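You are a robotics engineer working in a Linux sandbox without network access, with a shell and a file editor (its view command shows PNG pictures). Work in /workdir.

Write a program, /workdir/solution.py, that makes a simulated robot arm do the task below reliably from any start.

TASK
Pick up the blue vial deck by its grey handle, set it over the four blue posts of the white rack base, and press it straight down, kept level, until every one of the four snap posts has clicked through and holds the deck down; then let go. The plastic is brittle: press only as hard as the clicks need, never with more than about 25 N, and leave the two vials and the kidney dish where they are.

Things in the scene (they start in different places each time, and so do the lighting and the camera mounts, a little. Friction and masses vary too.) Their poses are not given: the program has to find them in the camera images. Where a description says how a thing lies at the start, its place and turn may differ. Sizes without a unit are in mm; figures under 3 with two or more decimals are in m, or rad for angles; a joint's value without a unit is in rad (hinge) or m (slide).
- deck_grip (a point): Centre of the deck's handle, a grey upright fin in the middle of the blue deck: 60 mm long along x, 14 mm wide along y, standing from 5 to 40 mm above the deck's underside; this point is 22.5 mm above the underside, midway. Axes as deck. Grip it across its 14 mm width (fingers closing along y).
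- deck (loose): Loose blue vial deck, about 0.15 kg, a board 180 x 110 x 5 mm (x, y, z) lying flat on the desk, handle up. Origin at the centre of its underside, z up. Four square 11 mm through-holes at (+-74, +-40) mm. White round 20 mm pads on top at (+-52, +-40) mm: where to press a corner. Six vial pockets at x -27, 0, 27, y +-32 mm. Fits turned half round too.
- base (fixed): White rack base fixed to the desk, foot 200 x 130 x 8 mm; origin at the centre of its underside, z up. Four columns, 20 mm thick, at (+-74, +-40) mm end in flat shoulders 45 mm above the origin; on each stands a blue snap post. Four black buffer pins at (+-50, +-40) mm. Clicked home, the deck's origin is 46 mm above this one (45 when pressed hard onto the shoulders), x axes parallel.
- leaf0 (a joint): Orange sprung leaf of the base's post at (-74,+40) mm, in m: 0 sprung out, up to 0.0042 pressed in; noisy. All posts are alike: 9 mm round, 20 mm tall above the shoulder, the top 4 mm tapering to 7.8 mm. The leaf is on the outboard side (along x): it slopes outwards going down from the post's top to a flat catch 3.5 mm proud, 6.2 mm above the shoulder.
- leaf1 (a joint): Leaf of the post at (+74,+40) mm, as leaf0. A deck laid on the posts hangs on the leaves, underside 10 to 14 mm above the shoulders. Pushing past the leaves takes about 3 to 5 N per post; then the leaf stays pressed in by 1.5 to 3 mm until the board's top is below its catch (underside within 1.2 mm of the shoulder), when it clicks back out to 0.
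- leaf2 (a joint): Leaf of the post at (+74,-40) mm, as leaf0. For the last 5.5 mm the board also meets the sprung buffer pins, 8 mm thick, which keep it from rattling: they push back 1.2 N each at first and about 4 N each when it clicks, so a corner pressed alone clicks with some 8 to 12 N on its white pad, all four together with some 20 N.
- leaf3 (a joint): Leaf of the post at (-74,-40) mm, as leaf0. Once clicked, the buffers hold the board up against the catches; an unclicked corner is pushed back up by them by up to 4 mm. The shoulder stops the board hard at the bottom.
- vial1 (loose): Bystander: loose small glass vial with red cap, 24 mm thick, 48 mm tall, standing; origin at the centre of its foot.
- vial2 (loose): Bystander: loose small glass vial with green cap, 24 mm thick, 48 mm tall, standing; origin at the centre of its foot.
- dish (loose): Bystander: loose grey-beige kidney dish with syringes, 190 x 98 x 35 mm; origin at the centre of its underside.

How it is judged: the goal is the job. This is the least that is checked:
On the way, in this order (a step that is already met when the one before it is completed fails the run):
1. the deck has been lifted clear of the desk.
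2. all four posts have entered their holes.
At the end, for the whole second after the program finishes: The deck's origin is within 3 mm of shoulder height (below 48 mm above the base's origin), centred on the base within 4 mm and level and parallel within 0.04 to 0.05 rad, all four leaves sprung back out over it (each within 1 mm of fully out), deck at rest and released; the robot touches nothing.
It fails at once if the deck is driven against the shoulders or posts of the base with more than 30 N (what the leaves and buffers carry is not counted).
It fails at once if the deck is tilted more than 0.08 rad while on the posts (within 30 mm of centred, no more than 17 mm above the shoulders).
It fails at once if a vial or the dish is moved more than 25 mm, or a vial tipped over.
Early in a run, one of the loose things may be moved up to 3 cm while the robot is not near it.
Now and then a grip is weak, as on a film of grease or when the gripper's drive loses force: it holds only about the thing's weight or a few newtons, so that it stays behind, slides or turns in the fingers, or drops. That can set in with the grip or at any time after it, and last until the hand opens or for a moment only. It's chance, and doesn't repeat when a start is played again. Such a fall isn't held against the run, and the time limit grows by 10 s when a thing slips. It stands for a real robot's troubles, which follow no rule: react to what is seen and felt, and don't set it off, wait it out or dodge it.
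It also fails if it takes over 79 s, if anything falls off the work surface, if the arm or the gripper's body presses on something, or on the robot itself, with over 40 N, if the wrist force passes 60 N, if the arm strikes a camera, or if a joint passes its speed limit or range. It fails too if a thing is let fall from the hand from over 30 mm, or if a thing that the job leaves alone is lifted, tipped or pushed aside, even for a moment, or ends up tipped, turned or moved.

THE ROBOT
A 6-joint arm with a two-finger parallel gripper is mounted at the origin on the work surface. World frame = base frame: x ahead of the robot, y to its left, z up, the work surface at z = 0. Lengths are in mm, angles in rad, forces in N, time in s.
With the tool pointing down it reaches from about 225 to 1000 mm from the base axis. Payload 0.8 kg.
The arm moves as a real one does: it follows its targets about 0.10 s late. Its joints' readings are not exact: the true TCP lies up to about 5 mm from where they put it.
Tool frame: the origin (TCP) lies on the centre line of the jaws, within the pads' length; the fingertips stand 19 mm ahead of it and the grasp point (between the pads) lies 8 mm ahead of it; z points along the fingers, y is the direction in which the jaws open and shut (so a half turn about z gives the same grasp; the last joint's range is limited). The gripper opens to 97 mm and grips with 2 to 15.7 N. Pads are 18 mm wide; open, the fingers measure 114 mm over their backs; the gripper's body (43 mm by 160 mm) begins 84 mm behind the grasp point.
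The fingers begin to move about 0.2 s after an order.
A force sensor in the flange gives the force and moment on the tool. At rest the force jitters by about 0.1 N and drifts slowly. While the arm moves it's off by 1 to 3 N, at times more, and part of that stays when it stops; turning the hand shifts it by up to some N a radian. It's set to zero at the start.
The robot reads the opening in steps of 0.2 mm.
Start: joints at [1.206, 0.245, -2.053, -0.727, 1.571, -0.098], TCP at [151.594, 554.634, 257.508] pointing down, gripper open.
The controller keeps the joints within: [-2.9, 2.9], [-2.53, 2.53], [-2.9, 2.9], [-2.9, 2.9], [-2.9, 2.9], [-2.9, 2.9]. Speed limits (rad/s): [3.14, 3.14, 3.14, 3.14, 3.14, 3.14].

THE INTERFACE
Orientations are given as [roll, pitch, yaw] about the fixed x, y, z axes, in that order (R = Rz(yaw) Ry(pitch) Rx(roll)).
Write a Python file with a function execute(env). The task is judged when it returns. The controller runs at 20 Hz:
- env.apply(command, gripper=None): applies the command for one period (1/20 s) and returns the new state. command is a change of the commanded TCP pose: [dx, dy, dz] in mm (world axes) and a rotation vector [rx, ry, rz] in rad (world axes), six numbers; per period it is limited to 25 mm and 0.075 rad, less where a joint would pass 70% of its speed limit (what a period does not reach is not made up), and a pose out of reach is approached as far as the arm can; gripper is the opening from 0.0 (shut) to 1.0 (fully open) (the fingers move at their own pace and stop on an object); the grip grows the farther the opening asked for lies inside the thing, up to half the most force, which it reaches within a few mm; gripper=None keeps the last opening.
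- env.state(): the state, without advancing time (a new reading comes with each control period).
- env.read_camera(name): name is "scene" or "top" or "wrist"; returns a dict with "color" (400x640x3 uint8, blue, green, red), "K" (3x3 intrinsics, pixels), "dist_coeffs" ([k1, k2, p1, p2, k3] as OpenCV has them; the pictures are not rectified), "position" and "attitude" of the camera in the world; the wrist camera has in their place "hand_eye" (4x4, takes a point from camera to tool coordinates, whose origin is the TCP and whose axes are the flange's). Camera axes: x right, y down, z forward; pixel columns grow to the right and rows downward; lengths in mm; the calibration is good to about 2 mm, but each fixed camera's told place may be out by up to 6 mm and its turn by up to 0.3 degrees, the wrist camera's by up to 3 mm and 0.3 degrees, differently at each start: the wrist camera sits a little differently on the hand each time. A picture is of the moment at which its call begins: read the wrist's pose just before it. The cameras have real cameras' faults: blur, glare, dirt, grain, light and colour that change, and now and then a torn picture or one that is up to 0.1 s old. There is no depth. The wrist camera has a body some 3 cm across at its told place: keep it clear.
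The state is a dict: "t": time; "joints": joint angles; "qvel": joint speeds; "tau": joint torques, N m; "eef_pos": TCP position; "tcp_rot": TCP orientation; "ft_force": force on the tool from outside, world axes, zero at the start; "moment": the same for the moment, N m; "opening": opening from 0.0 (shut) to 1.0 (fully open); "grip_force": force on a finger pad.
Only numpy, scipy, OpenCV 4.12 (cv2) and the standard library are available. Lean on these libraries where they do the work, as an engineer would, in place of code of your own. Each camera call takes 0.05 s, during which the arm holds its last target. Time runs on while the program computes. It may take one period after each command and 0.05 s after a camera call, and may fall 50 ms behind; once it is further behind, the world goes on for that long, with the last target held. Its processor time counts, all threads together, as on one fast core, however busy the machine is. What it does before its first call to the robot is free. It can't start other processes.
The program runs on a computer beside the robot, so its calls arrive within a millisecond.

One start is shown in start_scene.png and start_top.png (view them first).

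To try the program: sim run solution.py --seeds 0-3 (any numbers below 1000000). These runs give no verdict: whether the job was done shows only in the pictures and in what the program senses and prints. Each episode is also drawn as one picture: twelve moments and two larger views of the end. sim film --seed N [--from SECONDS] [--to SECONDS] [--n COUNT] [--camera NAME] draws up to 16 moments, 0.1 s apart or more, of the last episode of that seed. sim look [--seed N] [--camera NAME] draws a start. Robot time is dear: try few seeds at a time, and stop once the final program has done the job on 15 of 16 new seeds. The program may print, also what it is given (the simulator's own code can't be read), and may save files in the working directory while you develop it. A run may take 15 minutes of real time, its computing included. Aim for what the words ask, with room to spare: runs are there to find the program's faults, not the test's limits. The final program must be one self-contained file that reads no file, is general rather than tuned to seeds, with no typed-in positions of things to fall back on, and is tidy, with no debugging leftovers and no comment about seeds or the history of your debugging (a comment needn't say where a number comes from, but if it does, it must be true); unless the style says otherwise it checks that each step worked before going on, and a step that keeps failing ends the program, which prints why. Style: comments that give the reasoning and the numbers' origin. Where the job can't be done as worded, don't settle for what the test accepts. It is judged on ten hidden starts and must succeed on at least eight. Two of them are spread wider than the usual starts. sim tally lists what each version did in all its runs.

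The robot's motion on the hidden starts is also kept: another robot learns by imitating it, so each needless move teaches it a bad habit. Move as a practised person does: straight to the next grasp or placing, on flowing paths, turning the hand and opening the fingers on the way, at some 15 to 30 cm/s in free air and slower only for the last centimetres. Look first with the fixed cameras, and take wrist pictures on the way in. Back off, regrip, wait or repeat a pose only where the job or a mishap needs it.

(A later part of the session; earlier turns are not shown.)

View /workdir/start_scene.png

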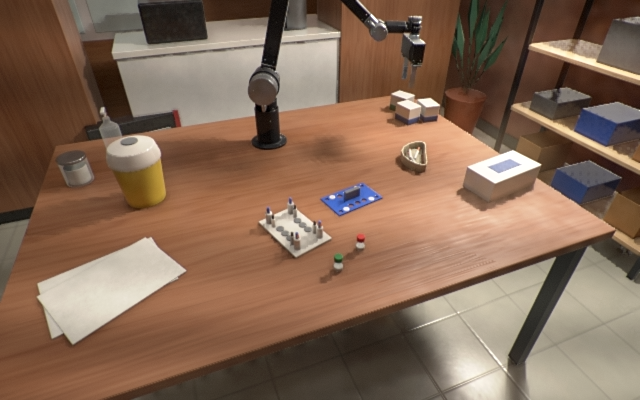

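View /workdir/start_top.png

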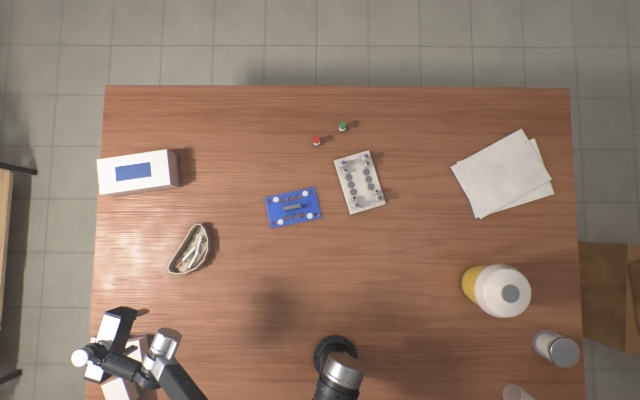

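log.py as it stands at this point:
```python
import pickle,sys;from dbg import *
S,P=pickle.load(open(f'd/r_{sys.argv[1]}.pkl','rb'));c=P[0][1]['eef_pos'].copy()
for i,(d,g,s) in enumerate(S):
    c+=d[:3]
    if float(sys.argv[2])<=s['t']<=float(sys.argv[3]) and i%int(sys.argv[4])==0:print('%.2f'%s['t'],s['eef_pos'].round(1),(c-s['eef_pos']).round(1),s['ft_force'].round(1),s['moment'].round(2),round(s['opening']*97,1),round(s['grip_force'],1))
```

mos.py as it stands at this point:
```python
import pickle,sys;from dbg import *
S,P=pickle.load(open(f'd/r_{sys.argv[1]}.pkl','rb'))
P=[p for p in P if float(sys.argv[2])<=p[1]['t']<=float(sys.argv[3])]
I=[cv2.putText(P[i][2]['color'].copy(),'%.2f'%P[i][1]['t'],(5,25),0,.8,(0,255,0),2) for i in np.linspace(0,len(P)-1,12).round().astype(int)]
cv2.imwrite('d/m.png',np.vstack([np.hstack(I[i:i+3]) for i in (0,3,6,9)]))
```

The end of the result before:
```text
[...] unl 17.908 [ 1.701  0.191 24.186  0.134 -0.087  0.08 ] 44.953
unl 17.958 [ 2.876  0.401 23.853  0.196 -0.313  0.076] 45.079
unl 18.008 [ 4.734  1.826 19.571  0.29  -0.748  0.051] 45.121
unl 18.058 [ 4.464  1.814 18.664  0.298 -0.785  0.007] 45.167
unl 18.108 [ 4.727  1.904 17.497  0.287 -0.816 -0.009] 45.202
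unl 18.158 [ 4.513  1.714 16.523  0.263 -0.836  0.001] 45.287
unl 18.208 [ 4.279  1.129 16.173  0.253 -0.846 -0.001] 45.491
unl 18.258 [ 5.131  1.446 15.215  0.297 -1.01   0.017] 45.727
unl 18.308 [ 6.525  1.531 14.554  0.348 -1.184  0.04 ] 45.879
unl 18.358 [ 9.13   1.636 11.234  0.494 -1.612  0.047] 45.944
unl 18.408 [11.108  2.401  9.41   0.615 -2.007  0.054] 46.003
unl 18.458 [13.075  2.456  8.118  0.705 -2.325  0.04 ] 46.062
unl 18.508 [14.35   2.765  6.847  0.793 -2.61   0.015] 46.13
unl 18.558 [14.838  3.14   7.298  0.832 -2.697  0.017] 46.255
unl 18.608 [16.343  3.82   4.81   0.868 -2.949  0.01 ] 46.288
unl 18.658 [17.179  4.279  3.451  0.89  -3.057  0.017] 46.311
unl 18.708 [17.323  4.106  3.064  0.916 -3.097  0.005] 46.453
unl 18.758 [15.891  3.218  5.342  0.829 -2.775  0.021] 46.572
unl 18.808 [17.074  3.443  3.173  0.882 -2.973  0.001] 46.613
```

```bash
cd /workdir; cat d/r_26787.txt; python3 log.py 26787 3 5.8 2;python3 log.py 15521 18.7 20 2; python3 mos.py 15521 18.8 23; python3 - <<'E'
import pickle,cv2,numpy as np
S,P=pickle.load(open('d/r_15521.pkl','rb'))
Q=[p for p in P if p[1]['t']>19]
cv2.imwrite('d/z.png',cv2.resize(np.hstack([Q[i][2]['color'][:,180:500] for i in (0,-1)]),None,fx=3,fy=3,interpolation=cv2.INTER_CUBIC))
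for d,g,s in S:
    if 10.4<s['t']<12:print(round(s['t'],2),s['tcp_rot'].round(4))
E
```

View /workdir/d/z.png

View /workdir/pics/film_7_2.png

```text
locate deck_edges 0.941 0.99 [583.833 220.139   0.001] -0.284
locate base_edges 0.899 0.993 [ 543.805 -300.638   -0.   ] -0.327
reach 2.0 185 0.911 [595.537 229.409   6.535] -0.283
reach 2.3 247 0.943 [609.87  219.227   2.645] -0.328
reach 2.608 199 0.948 [595.186 229.182   4.847] -0.28
reach 2.858 178 0.947 [594.357 229.355   3.758] -0.277
reach 3.108 164 0.943 [594.096 229.398   3.725] -0.277
reach 3.358 144 0.911 [593.936 229.484   4.011] -0.277
touch 4.108 14
3.06 [598.6 227.2  67.4] [ -3.4   1.8 -17. ] [-4.3 -1.9  0.8] [ 0.   -0.02 -0.04] 36.1 0.0
3.21 [597.1 228.4  48.1] [ -2.5   0.9 -10. ] [-3.7 -2.2  0.2] [ 0.   -0.04 -0.04] 36.1 0.0
3.31 [596.  229.2  38.7] [-1.7  0.2 -5.8] [-3.2 -2.5  0.4] [ 0.01 -0.02 -0.04] 36.1 0.0
3.46 [595.4 229.9  33.4] [-1.3 -0.5 -1.6] [-3.2 -1.5  0. ] [ 0.01 -0.02 -0.03] 36.1 0.0
3.56 [595.2 230.1  33.2] [-1.3 -0.7 -2.2] [-3.2 -1.6  0.3] [ 0.01 -0.02 -0.03] 36.1 0.0
3.66 [594.5 230.   32.3] [-0.8 -0.7 -2.3] [-3.5 -1.7  0.2] [ 0.01 -0.02 -0.04] 36.1 0.0
3.76 [594.1 229.9  31.2] [-0.5 -0.7 -2.1] [-4.  -1.3  0.6] [ 0.01 -0.02 -0.05] 36.1 0.0
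3.86 [593.9 229.8  30.1] [-0.3 -0.7 -1.9] [-3.5 -1.5  1.1] [-0.   -0.03 -0.05] 36.1 0.0
3.96 [593.7 229.8  29. ] [-0.1 -0.7 -1.7] [-3.5 -1.4  0.5] [ 0.01 -0.03 -0.04] 36.1 0.0
4.06 [593.6 229.7  28. ] [ 0.  -0.7 -1.6] [-2.6 -1.7  0.1] [ 0.01 -0.03 -0.03] 36.1 0.0
4.16 [593.9 229.8  27.7] [-0.2 -0.8  0.8] [-5.2 -2.2  5.8] [-0.01  0.24 -0.01] 36.1 2.6
4.26 [593.9 229.8  27.7] [-0.2 -0.8  0.8] [-4.8 -2.5  5.7] [-0.01  0.23 -0.01] 36.1 2.5
4.36 [593.8 229.9  27.7] [-0.2 -0.9  0.8] [-2.7 -0.1  4.9] [ 0.4  -0.13 -0.03] 32.8 2.2
4.46 [593.7 229.8  27.6] [-0.  -0.8  0.8] [-5.2 -3.1 10.6] [-0.11  0.24 -0.04] 24.9 8.9
4.56 [593.7 229.8  27.6] [-0.  -0.7  0.9] [-5.3 -2.8 11. ] [-0.06  0.3  -0.04] 24.9 8.8
4.66 [593.7 229.8  27.6] [-0.  -0.8  0.8] [-5.1 -2.8 11.1] [-0.07  0.29 -0.04] 24.9 8.9
4.76 [593.7 229.8  27.6] [-0.  -0.8  0.8] [-5.1 -3.  10.9] [-0.07  0.3  -0.04] 24.9 8.9
4.86 [593.7 229.8  27.6] [-0.  -0.8  0.8] [-4.8 -2.8 10.8] [-0.08  0.29 -0.04] 24.9 8.9
4.96 [593.7 229.8  27.6] [-0.1 -0.8  0.8] [-5.2 -2.8 10.7] [-0.07  0.3  -0.03] 24.9 8.9
5.06 [593.7 229.8  27.6] [-0.  -0.8  0.8] [-5.1 -2.6 11. ] [-0.06  0.3  -0.03] 24.9 8.9
5.16 [593.7 229.8  27.6] [-0.  -0.8  0.9] [-5.4 -2.7 11.1] [-0.07  0.3  -0.03] 24.9 8.9
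5.26 [593.7 229.8  27.6] [-0.  -0.8  0.8] [-5.  -2.8 10.9] [-0.07  0.3  -0.04] 24.9 8.9
5.36 [593.7 229.8  27.6] [-0.  -0.8  0.9] [-5.  -2.9 11. ] [-0.07  0.3  -0.04] 24.9 8.9
5.46 [593.7 229.8  27.6] [-0.  -0.8  0.8] [-4.9 -2.7 10.9] [-0.07  0.3  -0.04] 24.9 8.9
5.56 [593.7 229.8  27.6] [-0.  -0.8  0.8] [-5.1 -2.7 11.1] [-0.07  0.3  -0.03] 24.9 8.9
5.66 [593.7 229.8  27.6] [-0.  -0.8  0.8] [-5.  -2.8 11.1] [-0.07  0.3  -0.03] 24.9 8.9
18.76 [599.2 196.3  74.2] [-4.6 -2.5  0.3] [10.6  2.3  1.9] [ 0.88 -2.95 -0.01] 14.0 10.8
18.86 [599.2 196.3  74.3] [-4.5 -2.5  0.4] [11.2  2.5  0.5] [ 0.92 -3.07 -0.  ] 14.0 10.6
18.96 [599.2 196.3  74.3] [-4.4 -2.5  0.4] [11.3  2.2  0.7] [ 0.88 -3.03 -0.01] 14.0 10.9
19.06 [598.9 195.2  74.3] [-4.2 -1.4  0.4] [ 1.1 -5.4  8.7] [-0.67 -1.43 -0.08] 17.3 4.7
19.16 [598.9 193.1  74.4] [-4.2  0.7  0.4] [ -3.  -10.1  10.7] [-1.6  -0.63 -0.  ] 29.9 5.3
19.31 [599.1 192.4  74.4] [-3.7  0.8  4.4] [-1.3 -8.1  8.6] [-1.22 -0.69 -0.02] 35.7 4.3
19.46 [594.8 192.6  76.7] [ 2.3 -0.7 17.9] [-5.8 -1.6 -1. ] [-0.02  0.05 -0.02] 36.1 0.0
19.61 [593.6 192.   98.6] [ 4.1 -0.5 18.5] [-6.5 -0.8  0.5] [ 0.01  0.   -0.  ] 36.1 0.0
19.71 [591.8 191.4 112.9] [-2.2 -3.  21.8] [-6.7 -2.  -0.7] [-0.    0.05 -0.01] 36.1 0.0
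19.86 [586.7 189.8 138.2] [-15.1  -8.2   9.7] [-5.4 -0.9 -0.8] [ 0.02 -0.   -0.01] 36.1 0.0
10.41 [ 3.1351e+00 -3.0000e-03  3.6270e-01]
10.46 [ 3.135  -0.0039  0.3626]
10.51 [ 3.1349 -0.0046  0.3626]
10.56 [ 3.1348 -0.0051  0.3626]
10.66 [ 3.1347 -0.0055  0.3626]
10.71 [ 3.1347 -0.0056  0.3626]
10.76 [ 3.1347 -0.0058  0.3626]
10.81 [ 3.1347 -0.0059  0.3626]
10.86 [ 3.1344 -0.0052  0.3626]
10.91 [ 3.1345 -0.0039  0.3626]
11.01 [ 3.1345 -0.0046  0.3626]
11.06 [ 3.1345 -0.0049  0.3626]
11.11 [ 3.1345 -0.0051  0.3626]
11.16 [ 3.1344 -0.005   0.3626]
11.21 [ 3.1344 -0.0051  0.3626]
11.26 [ 3.1344 -0.0052  0.3626]
11.36 [ 3.1339e+00 -2.2000e-03  3.6250e-01]
11.41 [ 3.1339e+00 -2.2000e-03  3.6250e-01]
11.46 [ 3.1339e+00 -2.6000e-03  3.6250e-01]
11.51 [ 3.1339e+00 -2.8000e-03  3.6260e-01]
11.56 [ 3.134e+00 -1.000e-03  3.626e-01]
11.61 [ 3.134e+00 -1.200e-03  3.626e-01]
11.71 [ 3.134e+00 -1.500e-03  3.626e-01]
11.76 [ 3.134e+00 -1.700e-03  3.626e-01]
11.81 [ 3.1339e+00 -2.0000e-03  3.6260e-01]
11.86 [ 3.1339e+00 -2.3000e-03  3.6260e-01]
11.91 [ 3.1338e+00 -2.6000e-03  3.6260e-01]
11.96 [ 3.1338e+00 -2.9000e-03  3.6260e-01]
```

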